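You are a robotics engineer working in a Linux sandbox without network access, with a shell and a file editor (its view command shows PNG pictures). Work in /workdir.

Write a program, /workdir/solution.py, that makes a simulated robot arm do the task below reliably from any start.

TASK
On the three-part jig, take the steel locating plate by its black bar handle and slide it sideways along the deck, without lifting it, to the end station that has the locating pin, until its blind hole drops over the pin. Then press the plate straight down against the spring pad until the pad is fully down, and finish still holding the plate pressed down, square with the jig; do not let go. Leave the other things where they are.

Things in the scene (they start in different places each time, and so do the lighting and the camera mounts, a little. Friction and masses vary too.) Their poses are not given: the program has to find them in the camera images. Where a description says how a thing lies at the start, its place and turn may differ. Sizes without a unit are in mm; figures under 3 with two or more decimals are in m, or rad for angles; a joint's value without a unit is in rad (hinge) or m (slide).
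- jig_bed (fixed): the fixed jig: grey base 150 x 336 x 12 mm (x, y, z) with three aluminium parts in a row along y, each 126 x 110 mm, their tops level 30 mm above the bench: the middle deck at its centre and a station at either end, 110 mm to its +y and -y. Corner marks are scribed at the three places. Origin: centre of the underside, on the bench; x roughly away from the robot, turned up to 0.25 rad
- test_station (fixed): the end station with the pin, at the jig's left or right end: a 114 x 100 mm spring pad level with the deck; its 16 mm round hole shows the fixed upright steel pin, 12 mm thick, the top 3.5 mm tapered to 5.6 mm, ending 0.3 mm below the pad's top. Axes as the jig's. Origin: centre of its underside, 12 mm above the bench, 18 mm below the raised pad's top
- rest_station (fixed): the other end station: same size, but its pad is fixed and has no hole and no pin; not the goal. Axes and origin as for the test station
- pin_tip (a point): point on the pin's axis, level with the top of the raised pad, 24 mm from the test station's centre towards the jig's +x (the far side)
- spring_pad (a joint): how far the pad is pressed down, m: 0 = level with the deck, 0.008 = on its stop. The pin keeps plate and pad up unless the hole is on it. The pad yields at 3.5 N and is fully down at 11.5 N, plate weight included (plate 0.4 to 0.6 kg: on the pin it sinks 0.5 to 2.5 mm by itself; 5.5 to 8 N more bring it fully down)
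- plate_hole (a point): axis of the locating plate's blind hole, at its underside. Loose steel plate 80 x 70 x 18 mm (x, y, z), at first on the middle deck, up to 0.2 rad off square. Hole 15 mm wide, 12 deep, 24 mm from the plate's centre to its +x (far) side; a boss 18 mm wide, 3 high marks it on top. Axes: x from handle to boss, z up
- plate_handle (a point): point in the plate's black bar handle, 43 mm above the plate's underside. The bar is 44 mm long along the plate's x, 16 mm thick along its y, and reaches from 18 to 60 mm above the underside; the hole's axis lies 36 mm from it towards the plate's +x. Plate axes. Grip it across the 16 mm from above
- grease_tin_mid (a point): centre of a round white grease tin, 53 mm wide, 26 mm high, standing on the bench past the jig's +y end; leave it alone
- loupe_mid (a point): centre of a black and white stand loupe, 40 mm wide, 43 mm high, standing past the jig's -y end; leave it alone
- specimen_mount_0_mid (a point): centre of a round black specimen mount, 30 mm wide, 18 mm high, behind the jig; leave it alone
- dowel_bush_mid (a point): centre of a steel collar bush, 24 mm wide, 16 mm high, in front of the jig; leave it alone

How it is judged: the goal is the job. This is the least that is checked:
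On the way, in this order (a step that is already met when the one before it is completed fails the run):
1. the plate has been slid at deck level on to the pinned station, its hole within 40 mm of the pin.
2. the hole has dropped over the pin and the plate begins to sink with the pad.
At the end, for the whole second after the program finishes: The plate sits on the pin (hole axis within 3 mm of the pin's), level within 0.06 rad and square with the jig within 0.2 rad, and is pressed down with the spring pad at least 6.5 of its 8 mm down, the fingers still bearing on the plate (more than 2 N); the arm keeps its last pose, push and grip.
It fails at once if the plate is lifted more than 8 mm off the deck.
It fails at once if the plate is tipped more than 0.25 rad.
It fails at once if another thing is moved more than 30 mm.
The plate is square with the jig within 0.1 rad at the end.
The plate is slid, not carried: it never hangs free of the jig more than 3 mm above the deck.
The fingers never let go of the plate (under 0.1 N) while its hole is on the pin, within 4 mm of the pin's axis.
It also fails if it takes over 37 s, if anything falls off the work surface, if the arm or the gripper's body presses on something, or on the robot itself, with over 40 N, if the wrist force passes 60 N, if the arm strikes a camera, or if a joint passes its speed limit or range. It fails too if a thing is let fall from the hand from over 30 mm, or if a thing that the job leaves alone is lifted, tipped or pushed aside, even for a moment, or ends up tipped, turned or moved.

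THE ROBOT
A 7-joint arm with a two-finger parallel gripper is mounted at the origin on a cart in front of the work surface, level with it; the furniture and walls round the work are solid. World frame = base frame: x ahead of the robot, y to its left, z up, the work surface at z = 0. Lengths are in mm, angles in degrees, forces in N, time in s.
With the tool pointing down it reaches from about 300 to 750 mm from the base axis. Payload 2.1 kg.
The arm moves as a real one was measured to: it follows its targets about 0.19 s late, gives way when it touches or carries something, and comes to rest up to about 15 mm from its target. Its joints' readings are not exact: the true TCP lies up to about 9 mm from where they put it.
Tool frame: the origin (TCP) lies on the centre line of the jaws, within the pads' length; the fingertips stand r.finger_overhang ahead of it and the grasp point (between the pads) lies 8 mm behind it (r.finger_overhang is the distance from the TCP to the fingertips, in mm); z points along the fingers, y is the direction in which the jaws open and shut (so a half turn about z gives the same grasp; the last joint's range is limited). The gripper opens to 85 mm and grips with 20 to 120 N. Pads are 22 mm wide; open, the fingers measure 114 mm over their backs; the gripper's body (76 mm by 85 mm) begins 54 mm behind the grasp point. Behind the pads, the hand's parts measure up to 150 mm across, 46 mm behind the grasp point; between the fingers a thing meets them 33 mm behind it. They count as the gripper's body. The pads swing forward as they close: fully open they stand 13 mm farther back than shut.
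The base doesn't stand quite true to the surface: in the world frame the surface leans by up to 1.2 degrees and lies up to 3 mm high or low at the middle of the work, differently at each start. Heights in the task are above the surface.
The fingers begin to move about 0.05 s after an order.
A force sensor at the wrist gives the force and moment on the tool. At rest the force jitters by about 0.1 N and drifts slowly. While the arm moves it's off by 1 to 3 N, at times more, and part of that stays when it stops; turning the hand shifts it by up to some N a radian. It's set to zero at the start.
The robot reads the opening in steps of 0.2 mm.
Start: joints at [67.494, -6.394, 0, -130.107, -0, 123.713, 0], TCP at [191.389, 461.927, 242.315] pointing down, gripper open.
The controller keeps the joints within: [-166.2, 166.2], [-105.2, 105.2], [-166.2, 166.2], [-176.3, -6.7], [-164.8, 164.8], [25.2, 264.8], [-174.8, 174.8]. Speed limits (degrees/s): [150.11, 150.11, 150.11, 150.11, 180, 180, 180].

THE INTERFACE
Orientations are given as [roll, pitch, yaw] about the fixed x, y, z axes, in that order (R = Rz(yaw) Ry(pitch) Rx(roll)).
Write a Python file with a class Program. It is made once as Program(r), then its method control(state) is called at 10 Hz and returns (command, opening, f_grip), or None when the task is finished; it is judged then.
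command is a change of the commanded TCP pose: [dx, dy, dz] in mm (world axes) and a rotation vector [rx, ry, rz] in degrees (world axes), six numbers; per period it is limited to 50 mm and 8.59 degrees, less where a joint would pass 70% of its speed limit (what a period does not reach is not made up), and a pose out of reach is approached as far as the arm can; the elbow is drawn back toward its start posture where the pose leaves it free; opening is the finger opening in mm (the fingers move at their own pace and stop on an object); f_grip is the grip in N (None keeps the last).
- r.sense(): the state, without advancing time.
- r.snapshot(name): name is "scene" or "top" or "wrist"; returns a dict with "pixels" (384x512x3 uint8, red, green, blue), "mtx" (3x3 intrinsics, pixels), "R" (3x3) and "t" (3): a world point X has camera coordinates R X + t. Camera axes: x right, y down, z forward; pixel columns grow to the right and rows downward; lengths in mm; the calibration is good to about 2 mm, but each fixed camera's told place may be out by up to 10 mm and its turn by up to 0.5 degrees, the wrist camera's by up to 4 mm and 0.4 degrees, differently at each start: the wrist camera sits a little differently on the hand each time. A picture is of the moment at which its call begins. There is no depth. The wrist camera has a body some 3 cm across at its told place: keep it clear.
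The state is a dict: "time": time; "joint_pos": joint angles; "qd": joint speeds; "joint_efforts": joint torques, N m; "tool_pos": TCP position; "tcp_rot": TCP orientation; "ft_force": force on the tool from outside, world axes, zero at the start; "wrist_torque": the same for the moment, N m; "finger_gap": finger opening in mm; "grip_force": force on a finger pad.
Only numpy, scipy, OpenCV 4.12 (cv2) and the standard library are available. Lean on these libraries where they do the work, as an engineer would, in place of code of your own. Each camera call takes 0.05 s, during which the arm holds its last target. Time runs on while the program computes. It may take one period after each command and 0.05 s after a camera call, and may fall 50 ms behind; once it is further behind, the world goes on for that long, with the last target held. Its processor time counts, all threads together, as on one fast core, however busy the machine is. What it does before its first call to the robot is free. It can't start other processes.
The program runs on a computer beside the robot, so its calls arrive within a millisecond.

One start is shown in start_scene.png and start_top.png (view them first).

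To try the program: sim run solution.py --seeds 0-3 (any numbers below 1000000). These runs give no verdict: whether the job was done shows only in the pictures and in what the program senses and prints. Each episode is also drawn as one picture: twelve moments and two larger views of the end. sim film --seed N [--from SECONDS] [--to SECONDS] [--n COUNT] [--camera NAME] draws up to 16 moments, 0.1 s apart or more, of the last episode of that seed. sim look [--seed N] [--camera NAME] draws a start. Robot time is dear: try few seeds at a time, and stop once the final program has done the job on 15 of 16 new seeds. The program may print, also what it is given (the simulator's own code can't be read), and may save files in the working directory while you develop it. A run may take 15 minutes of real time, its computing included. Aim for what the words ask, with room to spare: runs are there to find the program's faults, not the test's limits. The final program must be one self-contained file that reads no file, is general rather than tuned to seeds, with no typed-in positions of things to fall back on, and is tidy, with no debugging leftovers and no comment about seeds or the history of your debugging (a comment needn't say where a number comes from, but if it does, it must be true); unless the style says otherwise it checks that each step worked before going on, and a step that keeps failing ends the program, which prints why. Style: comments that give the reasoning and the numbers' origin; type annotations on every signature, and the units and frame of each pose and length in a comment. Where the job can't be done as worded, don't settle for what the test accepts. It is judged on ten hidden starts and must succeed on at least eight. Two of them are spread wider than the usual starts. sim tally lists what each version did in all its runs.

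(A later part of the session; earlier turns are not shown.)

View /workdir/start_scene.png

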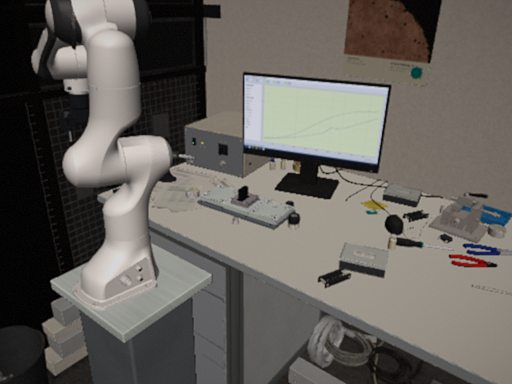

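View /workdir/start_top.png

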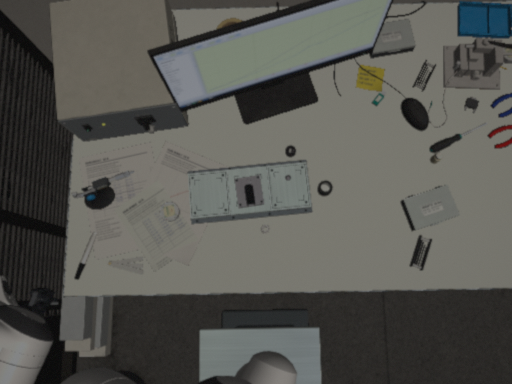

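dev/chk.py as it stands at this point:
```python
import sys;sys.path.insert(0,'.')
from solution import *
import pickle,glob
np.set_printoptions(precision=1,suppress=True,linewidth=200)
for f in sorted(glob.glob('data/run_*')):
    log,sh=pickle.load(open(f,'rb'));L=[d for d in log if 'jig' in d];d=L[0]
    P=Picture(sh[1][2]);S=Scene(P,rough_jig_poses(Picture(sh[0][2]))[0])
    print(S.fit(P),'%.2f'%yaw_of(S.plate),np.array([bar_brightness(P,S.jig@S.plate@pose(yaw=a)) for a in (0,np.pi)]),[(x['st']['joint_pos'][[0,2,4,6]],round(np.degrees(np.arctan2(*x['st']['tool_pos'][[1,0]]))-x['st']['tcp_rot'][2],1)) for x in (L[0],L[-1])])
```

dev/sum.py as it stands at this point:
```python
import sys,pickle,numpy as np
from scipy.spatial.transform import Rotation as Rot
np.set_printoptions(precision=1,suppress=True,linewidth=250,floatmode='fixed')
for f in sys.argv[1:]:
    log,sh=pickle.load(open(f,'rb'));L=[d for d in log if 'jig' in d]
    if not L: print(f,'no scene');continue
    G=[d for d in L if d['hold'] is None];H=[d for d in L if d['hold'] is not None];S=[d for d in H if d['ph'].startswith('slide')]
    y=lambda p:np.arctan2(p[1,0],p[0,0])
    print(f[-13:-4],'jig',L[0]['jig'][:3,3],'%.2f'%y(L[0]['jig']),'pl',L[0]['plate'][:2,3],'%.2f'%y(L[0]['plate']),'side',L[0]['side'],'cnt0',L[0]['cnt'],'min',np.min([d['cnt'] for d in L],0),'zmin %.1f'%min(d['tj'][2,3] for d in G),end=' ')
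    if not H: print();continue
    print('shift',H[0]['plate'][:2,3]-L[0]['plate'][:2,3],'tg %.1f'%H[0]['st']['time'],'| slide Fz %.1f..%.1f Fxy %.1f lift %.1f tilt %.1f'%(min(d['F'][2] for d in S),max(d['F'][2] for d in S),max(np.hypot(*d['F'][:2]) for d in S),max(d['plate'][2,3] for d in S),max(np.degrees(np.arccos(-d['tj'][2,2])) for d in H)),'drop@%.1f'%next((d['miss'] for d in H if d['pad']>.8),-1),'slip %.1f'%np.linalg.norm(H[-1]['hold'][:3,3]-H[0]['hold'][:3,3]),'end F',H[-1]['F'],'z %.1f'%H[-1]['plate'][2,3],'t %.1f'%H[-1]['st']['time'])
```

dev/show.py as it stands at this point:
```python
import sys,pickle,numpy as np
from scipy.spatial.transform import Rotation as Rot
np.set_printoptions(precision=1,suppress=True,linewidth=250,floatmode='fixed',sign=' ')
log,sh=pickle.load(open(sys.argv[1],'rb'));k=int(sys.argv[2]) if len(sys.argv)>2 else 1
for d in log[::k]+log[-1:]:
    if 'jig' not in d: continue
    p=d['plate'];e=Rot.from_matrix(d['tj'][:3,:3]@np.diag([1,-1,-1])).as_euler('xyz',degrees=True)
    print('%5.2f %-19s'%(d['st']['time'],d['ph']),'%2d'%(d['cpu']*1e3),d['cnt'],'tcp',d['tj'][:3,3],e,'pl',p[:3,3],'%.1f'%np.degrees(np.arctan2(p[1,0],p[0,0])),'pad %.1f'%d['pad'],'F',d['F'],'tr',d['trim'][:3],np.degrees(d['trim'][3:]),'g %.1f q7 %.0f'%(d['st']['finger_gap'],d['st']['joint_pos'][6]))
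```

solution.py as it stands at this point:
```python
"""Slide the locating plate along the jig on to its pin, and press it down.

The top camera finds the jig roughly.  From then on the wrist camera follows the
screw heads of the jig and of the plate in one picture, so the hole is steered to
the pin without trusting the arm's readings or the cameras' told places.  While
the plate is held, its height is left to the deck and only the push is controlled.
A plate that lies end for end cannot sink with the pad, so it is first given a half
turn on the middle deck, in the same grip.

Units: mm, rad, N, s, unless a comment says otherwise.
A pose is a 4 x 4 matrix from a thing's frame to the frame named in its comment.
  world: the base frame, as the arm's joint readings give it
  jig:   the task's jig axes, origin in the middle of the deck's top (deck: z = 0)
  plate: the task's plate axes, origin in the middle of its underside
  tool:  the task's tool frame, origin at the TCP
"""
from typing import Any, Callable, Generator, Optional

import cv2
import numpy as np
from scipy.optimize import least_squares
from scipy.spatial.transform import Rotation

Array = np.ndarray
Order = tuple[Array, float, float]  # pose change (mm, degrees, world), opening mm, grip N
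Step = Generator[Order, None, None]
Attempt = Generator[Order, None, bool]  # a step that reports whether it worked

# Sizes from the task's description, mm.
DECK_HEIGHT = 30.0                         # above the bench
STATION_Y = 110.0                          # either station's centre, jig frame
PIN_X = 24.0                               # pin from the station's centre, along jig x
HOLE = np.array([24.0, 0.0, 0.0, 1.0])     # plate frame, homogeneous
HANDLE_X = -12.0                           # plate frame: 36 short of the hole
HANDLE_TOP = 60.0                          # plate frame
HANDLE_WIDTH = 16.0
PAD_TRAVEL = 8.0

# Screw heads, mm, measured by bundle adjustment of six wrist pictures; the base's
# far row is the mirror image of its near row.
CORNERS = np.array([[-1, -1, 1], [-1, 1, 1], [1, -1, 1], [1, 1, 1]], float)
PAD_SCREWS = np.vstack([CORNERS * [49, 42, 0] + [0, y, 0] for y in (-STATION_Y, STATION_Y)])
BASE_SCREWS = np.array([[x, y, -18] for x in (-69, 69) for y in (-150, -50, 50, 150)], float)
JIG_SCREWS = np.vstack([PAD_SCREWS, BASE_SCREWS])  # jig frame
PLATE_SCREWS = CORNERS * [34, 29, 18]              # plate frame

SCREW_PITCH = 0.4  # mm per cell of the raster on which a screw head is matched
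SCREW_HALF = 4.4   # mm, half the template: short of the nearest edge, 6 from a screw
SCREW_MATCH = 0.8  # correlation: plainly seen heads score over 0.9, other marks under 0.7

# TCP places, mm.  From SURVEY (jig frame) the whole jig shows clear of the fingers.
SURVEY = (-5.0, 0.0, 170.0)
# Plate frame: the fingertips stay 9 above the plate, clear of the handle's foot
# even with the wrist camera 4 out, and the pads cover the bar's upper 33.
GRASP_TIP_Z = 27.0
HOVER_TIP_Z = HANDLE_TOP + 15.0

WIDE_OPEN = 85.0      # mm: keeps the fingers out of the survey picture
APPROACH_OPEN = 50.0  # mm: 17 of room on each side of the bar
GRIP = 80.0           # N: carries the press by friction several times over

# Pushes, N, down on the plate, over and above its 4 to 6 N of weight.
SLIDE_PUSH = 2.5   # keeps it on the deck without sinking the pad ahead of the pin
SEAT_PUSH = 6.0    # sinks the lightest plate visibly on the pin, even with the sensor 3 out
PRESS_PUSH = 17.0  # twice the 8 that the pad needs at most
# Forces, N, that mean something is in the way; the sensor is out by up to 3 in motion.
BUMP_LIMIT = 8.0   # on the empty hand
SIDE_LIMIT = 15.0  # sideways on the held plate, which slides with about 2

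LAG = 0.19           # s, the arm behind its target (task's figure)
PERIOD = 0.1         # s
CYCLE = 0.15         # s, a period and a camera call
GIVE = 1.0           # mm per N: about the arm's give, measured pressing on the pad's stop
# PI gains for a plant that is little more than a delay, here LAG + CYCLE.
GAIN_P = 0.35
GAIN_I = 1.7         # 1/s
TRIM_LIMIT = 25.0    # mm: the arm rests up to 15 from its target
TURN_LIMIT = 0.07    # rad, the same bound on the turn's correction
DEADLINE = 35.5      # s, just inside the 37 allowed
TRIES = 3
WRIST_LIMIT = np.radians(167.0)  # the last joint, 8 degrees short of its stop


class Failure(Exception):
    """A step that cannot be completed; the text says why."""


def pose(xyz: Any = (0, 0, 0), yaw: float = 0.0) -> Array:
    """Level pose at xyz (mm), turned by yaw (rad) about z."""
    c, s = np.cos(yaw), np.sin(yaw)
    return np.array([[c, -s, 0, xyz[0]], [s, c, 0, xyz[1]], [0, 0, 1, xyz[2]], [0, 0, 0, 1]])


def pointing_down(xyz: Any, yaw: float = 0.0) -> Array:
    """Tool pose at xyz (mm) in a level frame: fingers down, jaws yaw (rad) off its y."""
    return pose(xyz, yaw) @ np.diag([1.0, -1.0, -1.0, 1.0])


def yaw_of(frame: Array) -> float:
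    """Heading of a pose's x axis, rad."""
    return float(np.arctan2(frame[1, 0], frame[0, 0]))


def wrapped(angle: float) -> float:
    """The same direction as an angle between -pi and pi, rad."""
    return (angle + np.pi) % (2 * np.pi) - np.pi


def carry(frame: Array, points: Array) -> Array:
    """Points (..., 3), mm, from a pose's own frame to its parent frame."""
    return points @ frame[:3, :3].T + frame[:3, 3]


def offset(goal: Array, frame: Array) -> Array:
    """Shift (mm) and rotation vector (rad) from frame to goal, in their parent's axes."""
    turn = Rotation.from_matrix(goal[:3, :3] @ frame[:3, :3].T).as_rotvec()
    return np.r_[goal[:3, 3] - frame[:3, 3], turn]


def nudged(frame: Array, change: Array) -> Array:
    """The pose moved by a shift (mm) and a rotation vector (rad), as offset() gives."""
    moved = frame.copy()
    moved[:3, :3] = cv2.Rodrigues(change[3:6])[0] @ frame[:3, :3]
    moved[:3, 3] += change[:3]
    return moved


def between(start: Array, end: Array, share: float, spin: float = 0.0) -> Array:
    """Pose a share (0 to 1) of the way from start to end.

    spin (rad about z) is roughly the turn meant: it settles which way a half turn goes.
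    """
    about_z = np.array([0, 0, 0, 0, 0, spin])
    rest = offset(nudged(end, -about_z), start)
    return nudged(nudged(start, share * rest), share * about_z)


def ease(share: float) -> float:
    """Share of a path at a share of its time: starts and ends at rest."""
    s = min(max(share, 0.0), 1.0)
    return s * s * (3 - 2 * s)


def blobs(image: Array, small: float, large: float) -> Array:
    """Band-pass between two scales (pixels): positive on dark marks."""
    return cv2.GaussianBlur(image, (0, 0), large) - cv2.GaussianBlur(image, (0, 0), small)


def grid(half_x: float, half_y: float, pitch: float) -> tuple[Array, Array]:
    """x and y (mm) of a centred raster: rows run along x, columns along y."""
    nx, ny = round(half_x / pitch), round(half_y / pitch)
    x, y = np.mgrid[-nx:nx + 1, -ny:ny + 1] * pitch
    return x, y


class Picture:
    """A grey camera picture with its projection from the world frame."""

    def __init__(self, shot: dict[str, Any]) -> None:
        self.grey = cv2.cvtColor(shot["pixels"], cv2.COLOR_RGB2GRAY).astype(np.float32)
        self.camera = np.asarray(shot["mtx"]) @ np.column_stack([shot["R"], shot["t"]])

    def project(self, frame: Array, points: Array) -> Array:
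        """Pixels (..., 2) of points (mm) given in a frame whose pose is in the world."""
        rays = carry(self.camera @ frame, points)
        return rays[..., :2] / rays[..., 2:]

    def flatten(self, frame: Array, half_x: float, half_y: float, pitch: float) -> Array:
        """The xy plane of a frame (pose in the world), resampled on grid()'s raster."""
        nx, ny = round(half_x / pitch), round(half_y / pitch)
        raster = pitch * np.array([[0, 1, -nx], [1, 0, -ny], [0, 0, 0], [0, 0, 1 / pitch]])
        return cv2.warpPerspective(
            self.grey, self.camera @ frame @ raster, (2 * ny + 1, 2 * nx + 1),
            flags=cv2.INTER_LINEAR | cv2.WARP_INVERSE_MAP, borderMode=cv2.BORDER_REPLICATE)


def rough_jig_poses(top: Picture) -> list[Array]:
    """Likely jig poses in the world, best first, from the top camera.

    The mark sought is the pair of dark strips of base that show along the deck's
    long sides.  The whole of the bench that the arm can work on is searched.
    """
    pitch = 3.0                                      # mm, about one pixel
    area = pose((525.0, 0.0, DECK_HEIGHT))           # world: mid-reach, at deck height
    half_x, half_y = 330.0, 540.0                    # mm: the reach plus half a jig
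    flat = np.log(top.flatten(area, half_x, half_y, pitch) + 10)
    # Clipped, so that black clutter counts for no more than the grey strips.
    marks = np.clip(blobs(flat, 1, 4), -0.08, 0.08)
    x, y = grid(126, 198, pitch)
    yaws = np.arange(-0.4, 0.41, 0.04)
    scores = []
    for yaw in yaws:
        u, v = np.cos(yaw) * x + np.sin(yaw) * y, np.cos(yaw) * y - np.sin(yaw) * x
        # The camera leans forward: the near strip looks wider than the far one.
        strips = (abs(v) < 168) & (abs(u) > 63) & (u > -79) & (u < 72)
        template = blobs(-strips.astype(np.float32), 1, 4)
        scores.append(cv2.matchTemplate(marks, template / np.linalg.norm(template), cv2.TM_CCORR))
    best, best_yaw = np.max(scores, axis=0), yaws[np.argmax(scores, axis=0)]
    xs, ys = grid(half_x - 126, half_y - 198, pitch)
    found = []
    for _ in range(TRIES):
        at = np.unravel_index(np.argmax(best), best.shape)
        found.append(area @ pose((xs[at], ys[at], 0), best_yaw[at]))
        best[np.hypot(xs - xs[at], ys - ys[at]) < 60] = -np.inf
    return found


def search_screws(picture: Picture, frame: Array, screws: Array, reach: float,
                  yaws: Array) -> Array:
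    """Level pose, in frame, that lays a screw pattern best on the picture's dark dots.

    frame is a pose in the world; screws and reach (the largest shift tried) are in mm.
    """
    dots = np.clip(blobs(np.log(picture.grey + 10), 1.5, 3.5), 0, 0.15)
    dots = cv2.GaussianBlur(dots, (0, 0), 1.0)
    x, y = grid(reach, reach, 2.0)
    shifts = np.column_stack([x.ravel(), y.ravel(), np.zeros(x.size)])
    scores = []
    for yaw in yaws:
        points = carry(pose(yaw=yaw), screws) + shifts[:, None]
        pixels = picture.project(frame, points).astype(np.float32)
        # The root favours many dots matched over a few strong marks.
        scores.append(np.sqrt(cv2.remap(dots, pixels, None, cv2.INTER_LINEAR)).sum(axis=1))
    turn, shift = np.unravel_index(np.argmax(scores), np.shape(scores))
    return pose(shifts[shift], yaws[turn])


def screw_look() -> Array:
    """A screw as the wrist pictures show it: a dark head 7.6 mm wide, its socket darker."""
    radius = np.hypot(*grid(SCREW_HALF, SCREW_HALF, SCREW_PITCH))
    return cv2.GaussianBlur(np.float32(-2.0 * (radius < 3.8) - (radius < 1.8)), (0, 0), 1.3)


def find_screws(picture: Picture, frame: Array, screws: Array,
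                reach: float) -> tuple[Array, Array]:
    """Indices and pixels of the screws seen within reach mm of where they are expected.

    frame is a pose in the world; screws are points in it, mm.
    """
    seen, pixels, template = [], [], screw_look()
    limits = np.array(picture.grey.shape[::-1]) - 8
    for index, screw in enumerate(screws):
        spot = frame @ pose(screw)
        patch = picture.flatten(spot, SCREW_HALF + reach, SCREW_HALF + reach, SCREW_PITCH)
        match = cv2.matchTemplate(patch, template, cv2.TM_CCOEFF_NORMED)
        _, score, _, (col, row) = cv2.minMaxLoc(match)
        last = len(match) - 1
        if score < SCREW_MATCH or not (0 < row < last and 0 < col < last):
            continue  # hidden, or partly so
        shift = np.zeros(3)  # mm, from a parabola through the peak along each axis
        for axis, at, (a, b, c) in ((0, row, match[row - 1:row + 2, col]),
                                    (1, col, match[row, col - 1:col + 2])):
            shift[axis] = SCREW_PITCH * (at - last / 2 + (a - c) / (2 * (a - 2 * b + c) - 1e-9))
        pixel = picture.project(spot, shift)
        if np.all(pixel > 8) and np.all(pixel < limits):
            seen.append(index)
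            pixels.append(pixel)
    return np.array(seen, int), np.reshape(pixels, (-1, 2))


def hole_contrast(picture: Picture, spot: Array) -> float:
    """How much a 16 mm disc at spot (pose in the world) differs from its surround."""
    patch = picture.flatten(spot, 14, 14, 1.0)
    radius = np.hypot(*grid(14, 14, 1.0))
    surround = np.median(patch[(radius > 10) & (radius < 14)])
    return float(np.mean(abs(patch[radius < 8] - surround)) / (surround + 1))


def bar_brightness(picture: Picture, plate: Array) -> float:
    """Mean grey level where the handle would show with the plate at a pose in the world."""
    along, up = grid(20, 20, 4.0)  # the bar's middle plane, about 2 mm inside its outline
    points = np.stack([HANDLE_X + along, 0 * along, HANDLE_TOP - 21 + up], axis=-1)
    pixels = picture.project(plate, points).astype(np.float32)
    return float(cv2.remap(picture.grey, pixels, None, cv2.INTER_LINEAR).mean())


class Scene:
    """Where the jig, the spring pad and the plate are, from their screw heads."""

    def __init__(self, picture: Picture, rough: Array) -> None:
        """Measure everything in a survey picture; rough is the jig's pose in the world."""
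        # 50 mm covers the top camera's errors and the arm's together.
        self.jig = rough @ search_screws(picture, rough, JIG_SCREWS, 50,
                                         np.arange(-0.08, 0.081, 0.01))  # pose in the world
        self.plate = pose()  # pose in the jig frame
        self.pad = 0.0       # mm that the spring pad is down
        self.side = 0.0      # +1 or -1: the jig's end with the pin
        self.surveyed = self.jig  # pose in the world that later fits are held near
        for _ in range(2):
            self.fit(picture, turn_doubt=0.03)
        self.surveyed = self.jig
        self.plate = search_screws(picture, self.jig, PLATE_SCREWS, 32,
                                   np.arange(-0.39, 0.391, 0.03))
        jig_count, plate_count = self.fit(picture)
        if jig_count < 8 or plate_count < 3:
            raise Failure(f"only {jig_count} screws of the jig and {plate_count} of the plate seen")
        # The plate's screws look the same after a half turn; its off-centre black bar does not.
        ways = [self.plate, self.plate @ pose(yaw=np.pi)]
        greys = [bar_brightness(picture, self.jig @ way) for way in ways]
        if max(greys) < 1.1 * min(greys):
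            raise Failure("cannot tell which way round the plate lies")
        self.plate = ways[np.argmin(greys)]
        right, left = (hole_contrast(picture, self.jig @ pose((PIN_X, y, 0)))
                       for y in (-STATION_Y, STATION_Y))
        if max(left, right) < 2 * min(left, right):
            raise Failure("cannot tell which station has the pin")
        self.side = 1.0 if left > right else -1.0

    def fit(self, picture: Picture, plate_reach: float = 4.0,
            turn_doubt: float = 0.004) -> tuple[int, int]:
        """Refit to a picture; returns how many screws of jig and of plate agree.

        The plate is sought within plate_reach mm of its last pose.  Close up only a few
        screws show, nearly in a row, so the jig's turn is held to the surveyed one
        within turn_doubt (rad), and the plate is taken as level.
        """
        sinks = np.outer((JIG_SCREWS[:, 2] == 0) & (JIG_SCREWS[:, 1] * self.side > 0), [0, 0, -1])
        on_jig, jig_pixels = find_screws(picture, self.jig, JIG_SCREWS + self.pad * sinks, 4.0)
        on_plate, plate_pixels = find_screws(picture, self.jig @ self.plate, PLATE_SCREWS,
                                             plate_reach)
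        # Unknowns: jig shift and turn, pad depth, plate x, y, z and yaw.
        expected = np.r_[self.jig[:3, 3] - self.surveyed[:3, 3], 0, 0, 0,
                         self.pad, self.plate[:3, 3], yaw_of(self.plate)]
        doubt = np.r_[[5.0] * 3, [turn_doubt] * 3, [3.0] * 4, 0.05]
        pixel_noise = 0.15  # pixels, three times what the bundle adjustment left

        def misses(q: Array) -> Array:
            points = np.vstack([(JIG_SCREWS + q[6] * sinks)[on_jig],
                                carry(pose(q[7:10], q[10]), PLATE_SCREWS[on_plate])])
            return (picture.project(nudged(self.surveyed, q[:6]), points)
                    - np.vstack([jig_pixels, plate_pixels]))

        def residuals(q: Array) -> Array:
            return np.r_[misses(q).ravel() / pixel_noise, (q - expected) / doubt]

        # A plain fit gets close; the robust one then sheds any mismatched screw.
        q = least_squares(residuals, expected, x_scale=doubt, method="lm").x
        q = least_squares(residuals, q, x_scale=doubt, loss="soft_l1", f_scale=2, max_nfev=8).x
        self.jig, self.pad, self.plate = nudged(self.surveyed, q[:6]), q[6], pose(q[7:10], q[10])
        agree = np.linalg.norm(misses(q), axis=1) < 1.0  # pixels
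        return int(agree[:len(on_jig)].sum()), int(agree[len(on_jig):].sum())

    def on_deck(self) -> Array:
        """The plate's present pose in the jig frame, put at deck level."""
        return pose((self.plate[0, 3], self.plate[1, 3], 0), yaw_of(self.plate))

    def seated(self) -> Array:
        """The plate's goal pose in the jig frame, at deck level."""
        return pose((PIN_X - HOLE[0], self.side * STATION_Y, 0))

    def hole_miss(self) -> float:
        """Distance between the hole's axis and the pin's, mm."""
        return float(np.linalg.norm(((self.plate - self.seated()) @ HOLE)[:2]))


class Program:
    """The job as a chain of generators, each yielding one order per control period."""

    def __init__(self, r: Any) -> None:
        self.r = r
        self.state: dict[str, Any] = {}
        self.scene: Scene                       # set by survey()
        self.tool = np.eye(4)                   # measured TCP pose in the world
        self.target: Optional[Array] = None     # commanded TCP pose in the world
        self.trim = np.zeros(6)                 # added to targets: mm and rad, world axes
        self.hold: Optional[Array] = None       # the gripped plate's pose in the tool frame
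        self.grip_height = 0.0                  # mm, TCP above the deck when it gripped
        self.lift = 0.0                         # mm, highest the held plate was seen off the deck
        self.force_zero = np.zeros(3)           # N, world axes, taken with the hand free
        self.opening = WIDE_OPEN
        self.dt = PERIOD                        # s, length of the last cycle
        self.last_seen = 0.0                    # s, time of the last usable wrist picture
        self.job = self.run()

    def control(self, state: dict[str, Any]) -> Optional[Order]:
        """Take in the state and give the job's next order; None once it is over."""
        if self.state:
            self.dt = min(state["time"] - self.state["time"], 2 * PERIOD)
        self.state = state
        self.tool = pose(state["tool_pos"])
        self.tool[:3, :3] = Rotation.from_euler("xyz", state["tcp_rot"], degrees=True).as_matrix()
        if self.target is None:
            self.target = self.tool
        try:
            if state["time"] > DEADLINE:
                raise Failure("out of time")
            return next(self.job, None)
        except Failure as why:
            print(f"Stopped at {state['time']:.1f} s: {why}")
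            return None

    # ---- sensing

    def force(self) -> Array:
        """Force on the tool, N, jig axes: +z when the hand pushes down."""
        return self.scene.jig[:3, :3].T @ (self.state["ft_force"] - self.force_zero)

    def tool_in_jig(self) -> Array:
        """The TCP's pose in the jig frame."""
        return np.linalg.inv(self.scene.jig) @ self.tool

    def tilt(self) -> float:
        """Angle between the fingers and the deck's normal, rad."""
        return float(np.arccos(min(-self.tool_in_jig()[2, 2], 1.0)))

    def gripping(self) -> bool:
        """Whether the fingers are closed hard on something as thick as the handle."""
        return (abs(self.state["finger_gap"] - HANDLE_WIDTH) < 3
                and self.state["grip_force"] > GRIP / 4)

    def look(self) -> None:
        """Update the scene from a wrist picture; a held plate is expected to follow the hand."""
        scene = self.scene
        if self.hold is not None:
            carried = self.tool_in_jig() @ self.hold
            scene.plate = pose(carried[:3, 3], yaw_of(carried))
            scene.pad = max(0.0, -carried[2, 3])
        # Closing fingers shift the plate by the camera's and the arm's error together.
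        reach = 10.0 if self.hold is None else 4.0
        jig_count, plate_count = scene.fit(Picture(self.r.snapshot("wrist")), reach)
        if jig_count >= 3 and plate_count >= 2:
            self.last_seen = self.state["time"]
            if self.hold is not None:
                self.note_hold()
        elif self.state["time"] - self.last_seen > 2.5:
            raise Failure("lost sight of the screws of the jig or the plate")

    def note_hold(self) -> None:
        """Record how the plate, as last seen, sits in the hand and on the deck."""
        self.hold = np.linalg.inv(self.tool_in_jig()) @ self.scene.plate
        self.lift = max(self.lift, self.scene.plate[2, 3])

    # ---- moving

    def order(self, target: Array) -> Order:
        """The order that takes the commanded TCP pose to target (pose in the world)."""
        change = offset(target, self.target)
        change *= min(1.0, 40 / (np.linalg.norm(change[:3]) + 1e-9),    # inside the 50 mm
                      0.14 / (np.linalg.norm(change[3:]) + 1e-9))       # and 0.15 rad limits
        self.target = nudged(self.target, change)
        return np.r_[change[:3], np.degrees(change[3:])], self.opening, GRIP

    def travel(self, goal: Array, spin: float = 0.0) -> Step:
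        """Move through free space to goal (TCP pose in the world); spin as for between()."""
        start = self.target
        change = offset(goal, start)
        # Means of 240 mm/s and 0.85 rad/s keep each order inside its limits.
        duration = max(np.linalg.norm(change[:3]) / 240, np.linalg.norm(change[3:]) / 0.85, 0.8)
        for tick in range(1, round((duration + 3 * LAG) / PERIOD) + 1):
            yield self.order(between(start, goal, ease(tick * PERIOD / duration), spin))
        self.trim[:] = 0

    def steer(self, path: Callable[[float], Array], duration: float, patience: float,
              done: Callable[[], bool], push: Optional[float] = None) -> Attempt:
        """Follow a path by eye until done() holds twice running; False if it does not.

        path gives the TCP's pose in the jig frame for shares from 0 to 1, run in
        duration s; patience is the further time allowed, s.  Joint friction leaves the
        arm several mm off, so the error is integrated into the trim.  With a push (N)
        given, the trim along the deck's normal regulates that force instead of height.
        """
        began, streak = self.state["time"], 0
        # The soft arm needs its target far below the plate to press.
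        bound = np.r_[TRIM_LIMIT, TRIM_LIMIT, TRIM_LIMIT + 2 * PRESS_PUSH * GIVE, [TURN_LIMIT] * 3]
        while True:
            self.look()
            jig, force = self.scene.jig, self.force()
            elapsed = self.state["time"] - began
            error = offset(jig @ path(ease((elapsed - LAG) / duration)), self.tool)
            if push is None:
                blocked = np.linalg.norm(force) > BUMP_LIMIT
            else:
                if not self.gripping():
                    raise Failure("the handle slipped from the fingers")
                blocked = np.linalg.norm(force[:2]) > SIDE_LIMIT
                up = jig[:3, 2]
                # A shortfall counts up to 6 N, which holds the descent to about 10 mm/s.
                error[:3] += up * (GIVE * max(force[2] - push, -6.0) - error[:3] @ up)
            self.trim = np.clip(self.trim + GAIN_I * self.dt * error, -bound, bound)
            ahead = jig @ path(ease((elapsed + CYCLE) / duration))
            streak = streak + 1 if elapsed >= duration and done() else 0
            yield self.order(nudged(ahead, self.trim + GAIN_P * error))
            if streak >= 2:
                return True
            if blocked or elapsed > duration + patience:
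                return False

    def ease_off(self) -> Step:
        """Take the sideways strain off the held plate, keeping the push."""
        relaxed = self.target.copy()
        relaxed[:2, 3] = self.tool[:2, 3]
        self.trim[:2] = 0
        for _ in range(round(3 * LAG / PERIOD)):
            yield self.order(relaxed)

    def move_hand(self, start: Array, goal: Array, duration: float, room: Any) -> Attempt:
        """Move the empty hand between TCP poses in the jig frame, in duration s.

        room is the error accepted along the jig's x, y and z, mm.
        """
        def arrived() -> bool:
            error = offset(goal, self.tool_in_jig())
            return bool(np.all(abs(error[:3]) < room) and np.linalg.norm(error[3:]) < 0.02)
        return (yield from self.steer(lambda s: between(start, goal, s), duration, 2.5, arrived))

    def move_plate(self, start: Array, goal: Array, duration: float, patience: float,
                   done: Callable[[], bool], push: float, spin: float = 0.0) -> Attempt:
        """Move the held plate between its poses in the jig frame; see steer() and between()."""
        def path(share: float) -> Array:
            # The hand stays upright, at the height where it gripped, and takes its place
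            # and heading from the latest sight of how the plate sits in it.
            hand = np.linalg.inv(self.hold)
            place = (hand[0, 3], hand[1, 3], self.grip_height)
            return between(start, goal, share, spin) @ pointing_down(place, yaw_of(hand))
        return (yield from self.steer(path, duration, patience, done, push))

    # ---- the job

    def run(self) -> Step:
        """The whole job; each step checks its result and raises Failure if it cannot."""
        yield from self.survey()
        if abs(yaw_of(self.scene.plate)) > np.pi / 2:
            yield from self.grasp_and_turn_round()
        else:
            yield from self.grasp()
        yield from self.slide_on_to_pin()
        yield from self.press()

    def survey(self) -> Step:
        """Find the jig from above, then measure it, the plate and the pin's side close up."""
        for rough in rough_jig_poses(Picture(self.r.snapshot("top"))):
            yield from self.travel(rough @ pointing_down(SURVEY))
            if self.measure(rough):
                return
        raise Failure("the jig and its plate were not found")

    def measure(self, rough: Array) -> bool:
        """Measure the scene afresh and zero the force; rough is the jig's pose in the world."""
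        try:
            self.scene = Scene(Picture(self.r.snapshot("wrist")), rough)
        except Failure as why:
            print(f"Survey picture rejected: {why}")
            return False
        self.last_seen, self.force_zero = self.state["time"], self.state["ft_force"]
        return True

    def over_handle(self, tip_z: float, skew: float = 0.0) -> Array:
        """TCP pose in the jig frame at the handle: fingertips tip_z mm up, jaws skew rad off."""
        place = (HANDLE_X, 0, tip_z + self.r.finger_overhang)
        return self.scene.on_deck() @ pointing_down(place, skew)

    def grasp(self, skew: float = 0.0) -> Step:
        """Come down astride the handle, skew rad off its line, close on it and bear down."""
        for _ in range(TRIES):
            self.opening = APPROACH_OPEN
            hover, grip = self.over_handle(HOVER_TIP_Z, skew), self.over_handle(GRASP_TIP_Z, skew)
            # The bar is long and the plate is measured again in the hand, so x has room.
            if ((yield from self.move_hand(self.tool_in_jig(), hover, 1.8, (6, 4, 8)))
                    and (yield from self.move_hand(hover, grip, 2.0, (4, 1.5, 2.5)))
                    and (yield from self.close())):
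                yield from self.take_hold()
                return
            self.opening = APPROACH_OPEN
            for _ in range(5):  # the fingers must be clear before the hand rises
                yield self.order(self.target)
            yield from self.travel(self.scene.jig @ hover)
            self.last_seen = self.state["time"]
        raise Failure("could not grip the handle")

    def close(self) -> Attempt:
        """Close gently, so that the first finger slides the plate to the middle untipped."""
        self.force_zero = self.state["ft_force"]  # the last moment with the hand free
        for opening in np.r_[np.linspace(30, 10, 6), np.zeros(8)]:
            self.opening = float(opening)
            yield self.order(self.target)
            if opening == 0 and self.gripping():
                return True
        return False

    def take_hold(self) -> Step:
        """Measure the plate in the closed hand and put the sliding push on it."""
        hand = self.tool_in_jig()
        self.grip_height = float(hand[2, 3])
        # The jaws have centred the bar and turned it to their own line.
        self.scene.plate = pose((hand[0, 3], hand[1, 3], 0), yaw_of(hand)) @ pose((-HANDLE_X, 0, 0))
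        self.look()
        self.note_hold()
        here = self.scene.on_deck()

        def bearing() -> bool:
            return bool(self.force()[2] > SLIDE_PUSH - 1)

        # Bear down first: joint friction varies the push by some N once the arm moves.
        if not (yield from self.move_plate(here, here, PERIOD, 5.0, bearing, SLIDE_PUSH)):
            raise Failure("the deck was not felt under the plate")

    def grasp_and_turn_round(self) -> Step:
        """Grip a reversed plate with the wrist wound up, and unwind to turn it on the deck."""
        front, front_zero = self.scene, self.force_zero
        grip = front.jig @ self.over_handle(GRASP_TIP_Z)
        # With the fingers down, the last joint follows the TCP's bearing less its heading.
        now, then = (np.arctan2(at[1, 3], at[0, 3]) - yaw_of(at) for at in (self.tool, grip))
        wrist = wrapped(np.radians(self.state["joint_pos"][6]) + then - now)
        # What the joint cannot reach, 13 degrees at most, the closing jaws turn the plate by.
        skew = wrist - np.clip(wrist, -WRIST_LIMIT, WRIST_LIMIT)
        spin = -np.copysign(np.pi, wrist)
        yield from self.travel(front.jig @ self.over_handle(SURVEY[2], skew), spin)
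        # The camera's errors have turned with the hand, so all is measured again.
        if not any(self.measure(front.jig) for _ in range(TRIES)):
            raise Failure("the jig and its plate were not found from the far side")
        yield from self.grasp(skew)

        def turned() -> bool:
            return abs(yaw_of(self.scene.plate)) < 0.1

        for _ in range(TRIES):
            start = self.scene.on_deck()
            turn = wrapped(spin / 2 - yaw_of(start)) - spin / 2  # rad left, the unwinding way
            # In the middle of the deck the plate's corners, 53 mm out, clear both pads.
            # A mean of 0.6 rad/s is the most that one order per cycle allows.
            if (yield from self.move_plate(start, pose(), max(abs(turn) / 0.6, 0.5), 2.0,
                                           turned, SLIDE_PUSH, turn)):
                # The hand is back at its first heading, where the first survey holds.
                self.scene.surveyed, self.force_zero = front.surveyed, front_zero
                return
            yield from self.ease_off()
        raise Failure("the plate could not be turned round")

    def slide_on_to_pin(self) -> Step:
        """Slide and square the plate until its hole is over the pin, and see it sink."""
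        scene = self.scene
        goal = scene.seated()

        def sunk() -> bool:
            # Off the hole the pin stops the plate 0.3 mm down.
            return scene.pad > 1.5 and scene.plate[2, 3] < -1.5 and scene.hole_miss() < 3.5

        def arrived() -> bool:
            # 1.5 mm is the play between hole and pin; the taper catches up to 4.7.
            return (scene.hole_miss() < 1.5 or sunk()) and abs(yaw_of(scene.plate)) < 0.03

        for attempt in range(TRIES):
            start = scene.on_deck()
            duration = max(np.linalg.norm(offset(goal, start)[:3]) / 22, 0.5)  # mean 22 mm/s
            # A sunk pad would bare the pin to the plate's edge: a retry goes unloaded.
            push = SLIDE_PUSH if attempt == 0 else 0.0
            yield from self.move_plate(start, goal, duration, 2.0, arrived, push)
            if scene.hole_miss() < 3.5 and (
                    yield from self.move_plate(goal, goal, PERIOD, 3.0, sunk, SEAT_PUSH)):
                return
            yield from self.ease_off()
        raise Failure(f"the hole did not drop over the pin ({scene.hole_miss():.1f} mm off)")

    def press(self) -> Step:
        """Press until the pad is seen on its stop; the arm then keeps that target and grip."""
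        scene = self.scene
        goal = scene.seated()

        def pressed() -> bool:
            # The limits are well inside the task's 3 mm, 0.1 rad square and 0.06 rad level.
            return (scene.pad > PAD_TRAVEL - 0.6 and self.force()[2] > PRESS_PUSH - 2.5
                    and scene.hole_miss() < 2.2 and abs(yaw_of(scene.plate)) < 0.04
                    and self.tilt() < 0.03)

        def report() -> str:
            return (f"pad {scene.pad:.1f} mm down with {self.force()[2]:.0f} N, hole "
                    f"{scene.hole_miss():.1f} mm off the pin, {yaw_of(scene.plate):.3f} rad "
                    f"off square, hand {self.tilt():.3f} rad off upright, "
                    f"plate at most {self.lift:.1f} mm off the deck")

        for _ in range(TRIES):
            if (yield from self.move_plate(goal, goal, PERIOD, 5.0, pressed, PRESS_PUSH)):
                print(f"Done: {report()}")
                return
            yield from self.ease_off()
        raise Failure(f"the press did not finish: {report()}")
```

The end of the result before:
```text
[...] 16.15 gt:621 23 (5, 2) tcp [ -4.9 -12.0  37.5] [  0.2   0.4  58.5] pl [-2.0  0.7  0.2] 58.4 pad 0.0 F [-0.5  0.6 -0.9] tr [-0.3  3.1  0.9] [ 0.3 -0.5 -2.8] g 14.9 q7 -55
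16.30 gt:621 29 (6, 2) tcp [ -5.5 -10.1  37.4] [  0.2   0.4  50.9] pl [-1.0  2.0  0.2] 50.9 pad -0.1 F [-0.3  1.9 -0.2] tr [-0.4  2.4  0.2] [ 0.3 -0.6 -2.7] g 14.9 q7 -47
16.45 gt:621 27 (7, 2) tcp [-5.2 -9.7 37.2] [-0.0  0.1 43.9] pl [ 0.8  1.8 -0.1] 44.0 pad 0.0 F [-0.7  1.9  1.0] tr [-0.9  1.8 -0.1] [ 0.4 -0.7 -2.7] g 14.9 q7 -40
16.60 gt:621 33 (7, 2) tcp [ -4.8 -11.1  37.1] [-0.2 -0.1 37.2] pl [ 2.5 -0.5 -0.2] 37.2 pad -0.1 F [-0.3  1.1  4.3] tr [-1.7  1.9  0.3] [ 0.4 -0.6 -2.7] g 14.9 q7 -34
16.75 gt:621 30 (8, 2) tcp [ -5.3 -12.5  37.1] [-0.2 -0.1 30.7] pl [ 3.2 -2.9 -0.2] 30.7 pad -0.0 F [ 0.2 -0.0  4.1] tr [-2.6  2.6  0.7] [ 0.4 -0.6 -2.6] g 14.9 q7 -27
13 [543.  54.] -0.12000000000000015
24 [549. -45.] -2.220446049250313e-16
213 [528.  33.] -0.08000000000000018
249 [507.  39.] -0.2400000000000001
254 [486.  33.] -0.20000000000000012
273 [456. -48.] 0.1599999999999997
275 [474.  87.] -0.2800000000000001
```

```bash
cd /workdir; python3 - <<'E'
s=open('solution.py').read()
def rep(a,b):
    global s
    assert s.count(a)==1,a
    s=s.replace(a,b)
rep("""STATION_Y = 110.0 ""","""DECK_EDGE = 63.0                           # half the deck's length along jig x
STATION_Y = 110.0 """)
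rep("""np.column_stack([shot["R"], shot["t"]])
""","""np.column_stack([shot["R"], shot["t"]])
        self.eye = -np.transpose(shot["R"]) @ shot["t"]  # the camera's place, mm, world
""")
rep("""        on_jig, jig_pixels = find_screws(picture, self.jig, JIG_SCREWS + self.pad * sinks, 4.0)
""","""        # A base screw's rim is 2.2 mm out from the deck's edge and 18 below it; seen from
        # further in than that slope it is half hidden, and would be found off its place.
        eye = carry(np.linalg.inv(self.jig), picture.eye)
        outside = np.sign(JIG_SCREWS[:, 0]) * eye[0] > DECK_EDGE - eye[2] * 2.2 / 18
        in_view = np.flatnonzero((JIG_SCREWS[:, 2] == 0) | outside)
        seen, jig_pixels = find_screws(picture, self.jig,
                                       (JIG_SCREWS + self.pad * sinks)[in_view], 4.0)
        on_jig = in_view[seen]
""")
rep("if jig_count >= 3 and plate_count >= 2:","if jig_count >= 2 and plate_count >= 2:")
open('solution.py','w').write(s)
E
python3 dev/chk.py | cut -c1-40; cat solution.py dev/wrap.py > dev/t.py; for s in 13 24 275; do sim run dev/t.py --seeds $s | grep -v drawn & done; wait; python3 dev/sum.py $(ls -tr data/run_* | tail -3); for f in $(ls -tr data/run_* | tail -3); do python3 -c "
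import pickle,sys,numpy as np
log,_=pickle.load(open('$f','rb'));print('q7 max',max(abs(d['st']['joint_pos'][6]) for d in log))"; done
```

```text
(12, 4) -0.03 [26.1 74.4] [(array([ 18.8
(12, 4) 0.10 [38.3 78. ] [(array([ 23.4,
(12, 4) 0.16 [44.1 84.3] [(array([ 29. ,
(12, 4) 0.19 [50.4 88.6] [(array([ 15.6,
(12, 4) 0.13 [39.  81.1] [(array([ 14.1,
(12, 4) 3.10 [31.7 62.7] [(array([ 19. ,
seed 275: ran (27.65 s)
  peaks (forces smoothed over 0.04 s; joint_speed as a share of its limit): {'wrist_N': 17.75, 'joint_speed': 0.4}
  printed:
    Done: pad 7.9 mm down with 16 N, hole 1.7 mm off the pin, -0.001 rad off square, hand 0.001 rad off upright, plate at most 0.2 mm off the deck
    data/run_215887639.pkl
1 run
seed 24: ran (28.3 s)
  peaks (forces smoothed over 0.04 s; joint_speed as a share of its limit): {'wrist_N': 16.6, 'joint_speed': 0.4}
  printed:
    Done: pad 8.0 mm down with 16 N, hole 1.6 mm off the pin, 0.002 rad off square, hand 0.000 rad off upright, plate at most 0.3 mm off the deck
    data/run_215889355.pkl
1 run
seed 13: ran (28.25 s)
  peaks (forces smoothed over 0.04 s; joint_speed as a share of its limit): {'wrist_N': 17.01, 'joint_speed': 0.41}
  printed:
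    Done: pad 8.0 mm down with 16 N, hole 1.4 mm off the pin, -0.001 rad off square, hand 0.001 rad off upright, plate at most 0.4 mm off the deck
    data/run_215890836.pkl
1 run
215887639 jig [501.9  81.2  25.3] -0.23 pl [ 7.9 -3.7] 3.02 side 1.0 cnt0 (12, 4) min [2 2] zmin 37.0 shift [0.3 1.8] tg 12.1 | slide Fz -0.9..4.4 Fxy 2.1 lift 0.1 tilt 0.6 drop@4.2 slip 0.2 end F [-3.3 -3.6 16.4] z -8.1 t 26.4
215889355 jig [562.8 -46.8  29.5] 0.01 pl [-9.9  0.7] -3.06 side -1.0 cnt0 (12, 4) min [2 2] zmin 36.9 shift [0.1 1.9] tg 12.6 | slide Fz -0.6..5.3 Fxy 2.1 lift 0.3 tilt 0.7 drop@3.9 slip 0.3 end F [-3.5  0.9 15.7] z -8.2 t 27.0
215890836 jig [556.3  62.0  31.2] -0.12 pl [-1.1 -4.8] -3.11 side 1.0 cnt0 (12, 4) min [2 2] zmin 37.1 shift [ 0.0 -1.7] tg 12.3 | slide Fz -0.4..5.0 Fxy 2.3 lift 0.1 tilt 0.5 drop@4.3 slip 0.2 end F [-3.8 -1.7 15.8] z -8.0 t 26.9
q7 max 149.80083638564776
q7 max 166.2902799765671
q7 max 165.05221656468493
```

```bash
cd /workdir; (cat solution.py dev/wrap.py; echo "WRIST_LIMIT=np.radians(136.)") > dev/f.py; sim run dev/f.py --seeds 275 | grep -v drawn; python3 dev/show.py $(ls -t data/run_* | head -1) 1 | sed 's/grasp_and_turn_round/gt/' | awk '$1>10.9 && $1<13' | cut -c1-150; awk 'length>100' solution.py; python3 -m pyflakes solution.py 2>&1 | head
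```

```text
seed 275: ran (27.05 s)
  peaks (forces smoothed over 0.04 s; joint_speed as a share of its limit): {'wrist_N': 18.6, 'joint_speed': 0.4}
  printed:
    Done: pad 7.8 mm down with 17 N, hole 1.6 mm off the pin, -0.001 rad off square, hand 0.001 rad off upright, plate at most 0.1 mm off the deck
    data/run_215993092.pkl
1 run
11.05 gt:620  0 (7, 3) tcp [19.4 -5.2 36.9] [  0.0  -0.0 158.8] pl [ 7.8 -3.7 -0.0] 172.8 pad -0.0 F [ 0.0  0.0  0.0] tr [ 3.5  1.9 -0.8] [ 0.8 -1.1  
11.15 gt:620  0 (7, 3) tcp [19.5 -5.1 36.9] [  0.0  -0.0 158.8] pl [ 7.8 -3.7 -0.0] 172.8 pad -0.0 F [ 0.0  0.0 -0.1] tr [ 3.5  1.9 -0.8] [ 0.8 -1.1  
11.25 gt:620  0 (7, 3) tcp [19.5 -5.1 37.0] [ -0.0  -0.0 158.8] pl [ 7.8 -3.7 -0.0] 172.8 pad -0.0 F [-0.0 -0.1 -0.1] tr [ 3.5  1.9 -0.8] [ 0.8 -1.1  
11.35 gt:620  0 (7, 3) tcp [19.6 -5.3 36.9] [ -0.0  -0.0 158.8] pl [ 7.8 -3.7 -0.0] 172.8 pad -0.0 F [-0.1  0.6 -0.2] tr [ 3.5  1.9 -0.8] [ 0.8 -1.1  
11.45 gt:620  0 (7, 3) tcp [19.8 -5.2 37.0] [ -0.1   0.0 158.8] pl [ 7.8 -3.7 -0.0] 172.8 pad -0.0 F [ 0.7  0.5 -0.1] tr [ 3.5  1.9 -0.8] [ 0.8 -1.1  
11.55 gt:620  0 (7, 3) tcp [20.1 -4.9 37.3] [ -0.1   0.1 158.8] pl [ 7.8 -3.7 -0.0] 172.8 pad -0.0 F [-0.4  0.2  2.4] tr [ 3.5  1.9 -0.8] [ 0.8 -1.1  
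11.65 gt:620  0 (7, 3) tcp [20.2 -4.8 37.3] [ -0.1   0.1 158.8] pl [ 7.8 -3.7 -0.0] 172.8 pad -0.0 F [-0.7 -0.1  3.4] tr [ 3.5  1.9 -0.8] [ 0.8 -1.1  
11.75 gt:620 49 (8, 2) tcp [20.2 -4.8 37.4] [ -0.1   0.1 158.8] pl [11.4  0.9 -0.2] 158.3 pad -0.1 F [-0.7 -0.3  3.9] tr [ 3.5  1.9 -0.6] [ 0.8 -1.1  
11.95 gt:620 25 (8, 2) tcp [20.2 -4.8 37.4] [ -0.2   0.1 158.8] pl [11.5  0.9 -0.2] 158.2 pad -0.1 F [-0.8 -0.4  4.3] tr [ 3.5  1.9  0.0] [ 0.8 -1.0  
12.10 gt:620 25 (8, 2) tcp [20.2 -4.8 37.4] [ -0.2   0.1 158.8] pl [11.5  0.9 -0.2] 158.3 pad -0.1 F [-0.8 -0.4  4.4] tr [ 3.5  1.9  0.5] [ 0.8 -1.0  
12.25 gt:630 24 (8, 2) tcp [20.2 -4.8 37.4] [ -0.2   0.1 158.8] pl [11.5  0.9 -0.1] 158.3 pad -0.1 F [-1.0 -0.6  4.4] tr [ 3.5  1.9  1.0] [ 0.8 -0.9  
12.40 gt:630 12 (8, 2) tcp [20.2 -4.8 37.4] [ -0.2   0.1 158.8] pl [11.5  0.9 -0.2] 158.2 pad -0.1 F [-1.1 -0.4  4.5] tr [ 3.5  1.9  1.5] [ 0.7 -0.9  
12.55 gt:630 17 (8, 2) tcp [20.2 -4.8 37.4] [ -0.2   0.1 158.8] pl [11.5  0.9 -0.2] 158.2 pad -0.1 F [-1.3 -0.3  4.1] tr [ 3.4  1.9  1.9] [ 0.7 -0.9  
12.70 gt:630 39 (9, 2) tcp [20.3 -4.9 37.4] [ -0.2   0.1 158.5] pl [11.6  0.8 -0.1] 157.9 pad -0.0 F [ 0.1 -0.1  1.7] tr [ 3.3  1.9  1.7] [ 0.7 -0.8  
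12.85 gt:630 23 (9, 2) tcp [20.5 -5.2 37.4] [ -0.2   0.0 156.8] pl [11.9  0.8 -0.1] 156.2 pad -0.1 F [ 0.8 -0.0  0.9] tr [ 3.1  1.9  1.3] [ 0.7 -0.8 -
```

```bash
cd /workdir; for r in 300-303 304-307 308-311 312-315; do sim run solution.py --seeds $r | grep -v -e drawn -e printed; done; sim tally | tail -6; python3 -c "
import cv2,numpy as np,glob
ims=[]
for s in range(300,316):
    im=cv2.imread(glob.glob(f'pics/film_*_{s}.png')[0])[675:,:600];ims.append(cv2.resize(im,None,fx=.7,fy=.7,interpolation=cv2.INTER_AREA))
cv2.imwrite('pics/m.png',np.vstack([np.hstack(ims[i:i+4]) for i in range(0,16,4)]))"
```

View /workdir/pics/m.png

```text
seed 300: ran (17.0 s)
  peaks (forces smoothed over 0.04 s; joint_speed as a share of its limit): {'wrist_N': 18.0, 'joint_speed': 0.22}
    Done: pad 7.7 mm down with 17 N, hole 1.6 mm off the pin, -0.000 rad off square, hand 0.001 rad off upright, plate at most 0.2 mm off the deck
seed 301: ran (18.2 s)
  peaks (forces smoothed over 0.04 s; joint_speed as a share of its limit): {'wrist_N': 16.08, 'joint_speed': 0.22}
    Done: pad 7.9 mm down with 16 N, hole 1.5 mm off the pin, -0.003 rad off square, hand 0.004 rad off upright, plate at most 0.2 mm off the deck
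seed 302: ran (19.0 s)
  peaks (forces smoothed over 0.04 s; joint_speed as a share of its limit): {'wrist_N': 16.1, 'joint_speed': 0.17}
    Done: pad 8.0 mm down with 15 N, hole 0.4 mm off the pin, 0.002 rad off square, hand 0.003 rad off upright, plate at most 0.1 mm off the deck
seed 303: ran (18.65 s)
  peaks (forces smoothed over 0.04 s; joint_speed as a share of its limit): {'wrist_N': 15.86, 'joint_speed': 0.22}
    Done: pad 8.0 mm down with 15 N, hole 1.3 mm off the pin, 0.003 rad off square, hand 0.004 rad off upright, plate at most 0.0 mm off the deck
4 run
seed 304: ran (17.6 s)
  peaks (forces smoothed over 0.04 s; joint_speed as a share of its limit): {'wrist_N': 16.5, 'joint_speed': 0.19}
    Done: pad 7.9 mm down with 16 N, hole 1.7 mm off the pin, 0.004 rad off square, hand 0.003 rad off upright, plate at most 0.0 mm off the deck
seed 305: ran (18.35 s)
  peaks (forces smoothed over 0.04 s; joint_speed as a share of its limit): {'wrist_N': 17.07, 'joint_speed': 0.24}
    Done: pad 8.1 mm down with 17 N, hole 1.8 mm off the pin, 0.003 rad off square, hand 0.002 rad off upright, plate at most 0.0 mm off the deck
seed 306: ran (18.75 s)
  peaks (forces smoothed over 0.04 s; joint_speed as a share of its limit): {'wrist_N': 15.99, 'joint_speed': 0.18}
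    Done: pad 8.1 mm down with 15 N, hole 1.5 mm off the pin, 0.004 rad off square, hand 0.000 rad off upright, plate at most 0.1 mm off the deck
seed 307: ran (19.05 s)
  peaks (forces smoothed over 0.04 s; joint_speed as a share of its limit): {'wrist_N': 17.05, 'joint_speed': 0.19}
    Done: pad 8.1 mm down with 16 N, hole 1.7 mm off the pin, 0.002 rad off square, hand 0.001 rad off upright, plate at most 0.0 mm off the deck
4 run
seed 308: ran (28.55 s)
  peaks (forces smoothed over 0.04 s; joint_speed as a share of its limit): {'wrist_N': 17.64, 'joint_speed': 0.41}
    Done: pad 8.0 mm down with 16 N, hole 1.4 mm off the pin, -0.000 rad off square, hand 0.000 rad off upright, plate at most 0.8 mm off the deck
seed 309: ran (19.62 s, 0.07 s of it while the program computed)
  peaks (forces smoothed over 0.04 s; joint_speed as a share of its limit): {'wrist_N': 15.85, 'joint_speed': 0.22}
    Done: pad 7.5 mm down with 15 N, hole 1.7 mm off the pin, -0.002 rad off square, hand 0.005 rad off upright, plate at most 0.0 mm off the deck
seed 310: ran (18.46 s, 0.06 s of it while the program computed)
  peaks (forces smoothed over 0.04 s; joint_speed as a share of its limit): {'wrist_N': 17.21, 'joint_speed': 0.2}
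    Done: pad 8.2 mm down with 16 N, hole 1.7 mm off the pin, 0.005 rad off square, hand 0.000 rad off upright, plate at most 0.1 mm off the deck
seed 311: ran (17.75 s)
  peaks (forces smoothed over 0.04 s; joint_speed as a share of its limit): {'wrist_N': 18.48, 'joint_speed': 0.21}
    Done: pad 7.9 mm down with 17 N, hole 1.6 mm off the pin, -0.001 rad off square, hand 0.001 rad off upright, plate at most 0.1 mm off the deck
4 run
seed 312: ran (19.0 s)
  peaks (forces smoothed over 0.04 s; joint_speed as a share of its limit): {'wrist_N': 16.28, 'joint_speed': 0.2}
    Done: pad 8.1 mm down with 16 N, hole 1.3 mm off the pin, 0.004 rad off square, hand 0.003 rad off upright, plate at most 0.0 mm off the deck
seed 313: ran (18.4 s)
  peaks (forces smoothed over 0.04 s; joint_speed as a share of its limit): {'wrist_N': 17.51, 'joint_speed': 0.19}
    Done: pad 7.9 mm down with 16 N, hole 1.6 mm off the pin, 0.001 rad off square, hand 0.001 rad off upright, plate at most 0.1 mm off the deck
seed 314: ran (18.9 s)
  peaks (forces smoothed over 0.04 s; joint_speed as a share of its limit): {'wrist_N': 16.14, 'joint_speed': 0.24}
    Done: pad 7.9 mm down with 16 N, hole 1.5 mm off the pin, -0.000 rad off square, hand 0.005 rad off upright, plate at most 0.2 mm off the deck
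seed 315: ran (17.55 s)
  peaks (forces smoothed over 0.04 s; joint_speed as a share of its limit): {'wrist_N': 17.53, 'joint_speed': 0.21}
    Done: pad 7.9 mm down with 17 N, hole 1.6 mm off the pin, -0.001 rad off square, hand 0.001 rad off upright, plate at most 0.1 mm off the deck
4 run
version 5, dev/f.py: 1 runs, on seeds 7; peak wrist force 15 N, highest fall 0 mm, largest shift of a thing to be left alone 0 mm
version 6, solution.py: 16 runs, on seeds 100-115; peak wrist force 18 N, highest fall 0 mm, largest shift of a thing to be left alone 0 mm
version 7, dev/t.py: 1 runs, on seeds 109; peak wrist force 17 N, highest fall 0 mm, largest shift of a thing to be left alone 0 mm
version 8, dev/t.py: 3 runs, on seeds 13,24,275; peak wrist force 18 N, highest fall 0 mm, largest shift of a thing to be left alone 0 mm
version 9, dev/f.py: 1 runs, on seeds 275; peak wrist force 19 N, highest fall 0 mm, largest shift of a thing to be left alone 0 mm
version 10, solution.py as it stands: 16 runs, on seeds 300-315; peak wrist force 18 N, highest fall 0 mm, largest shift of a thing to be left alone 0 mm
```

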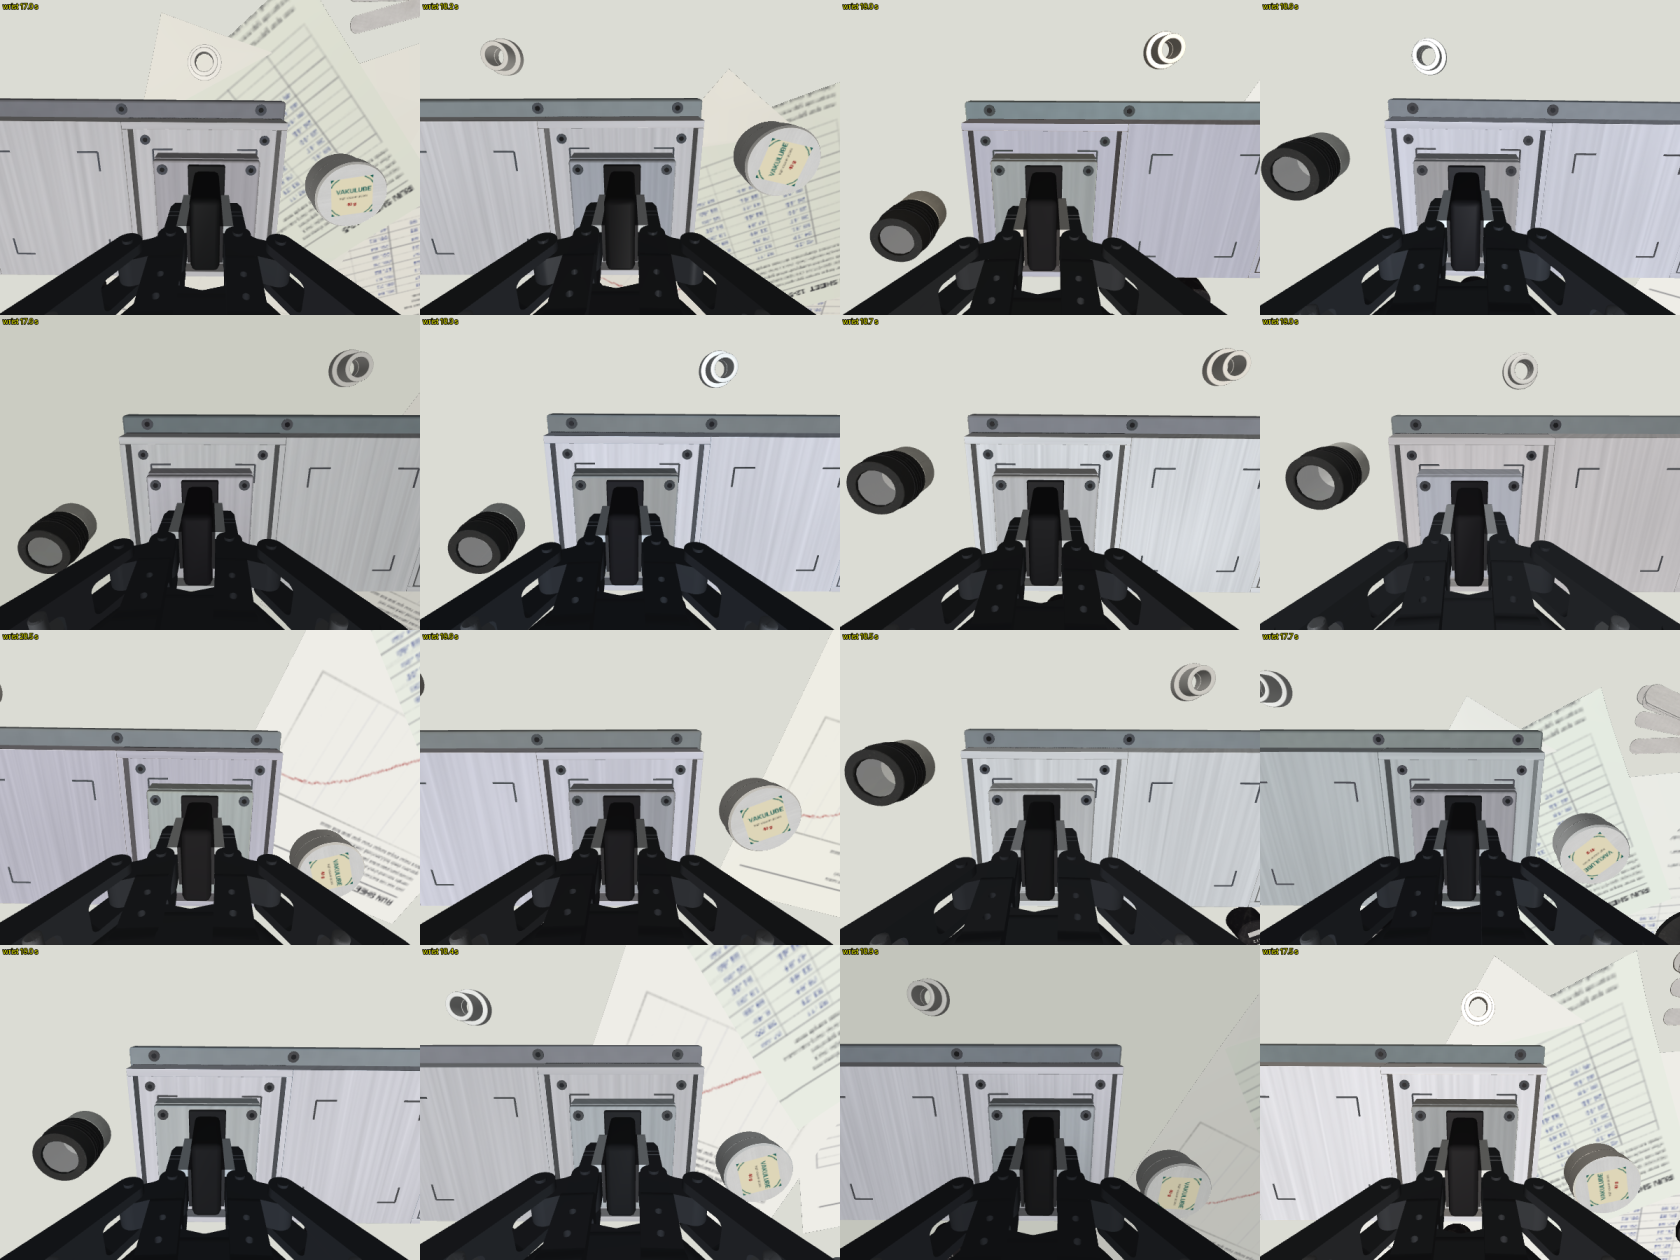

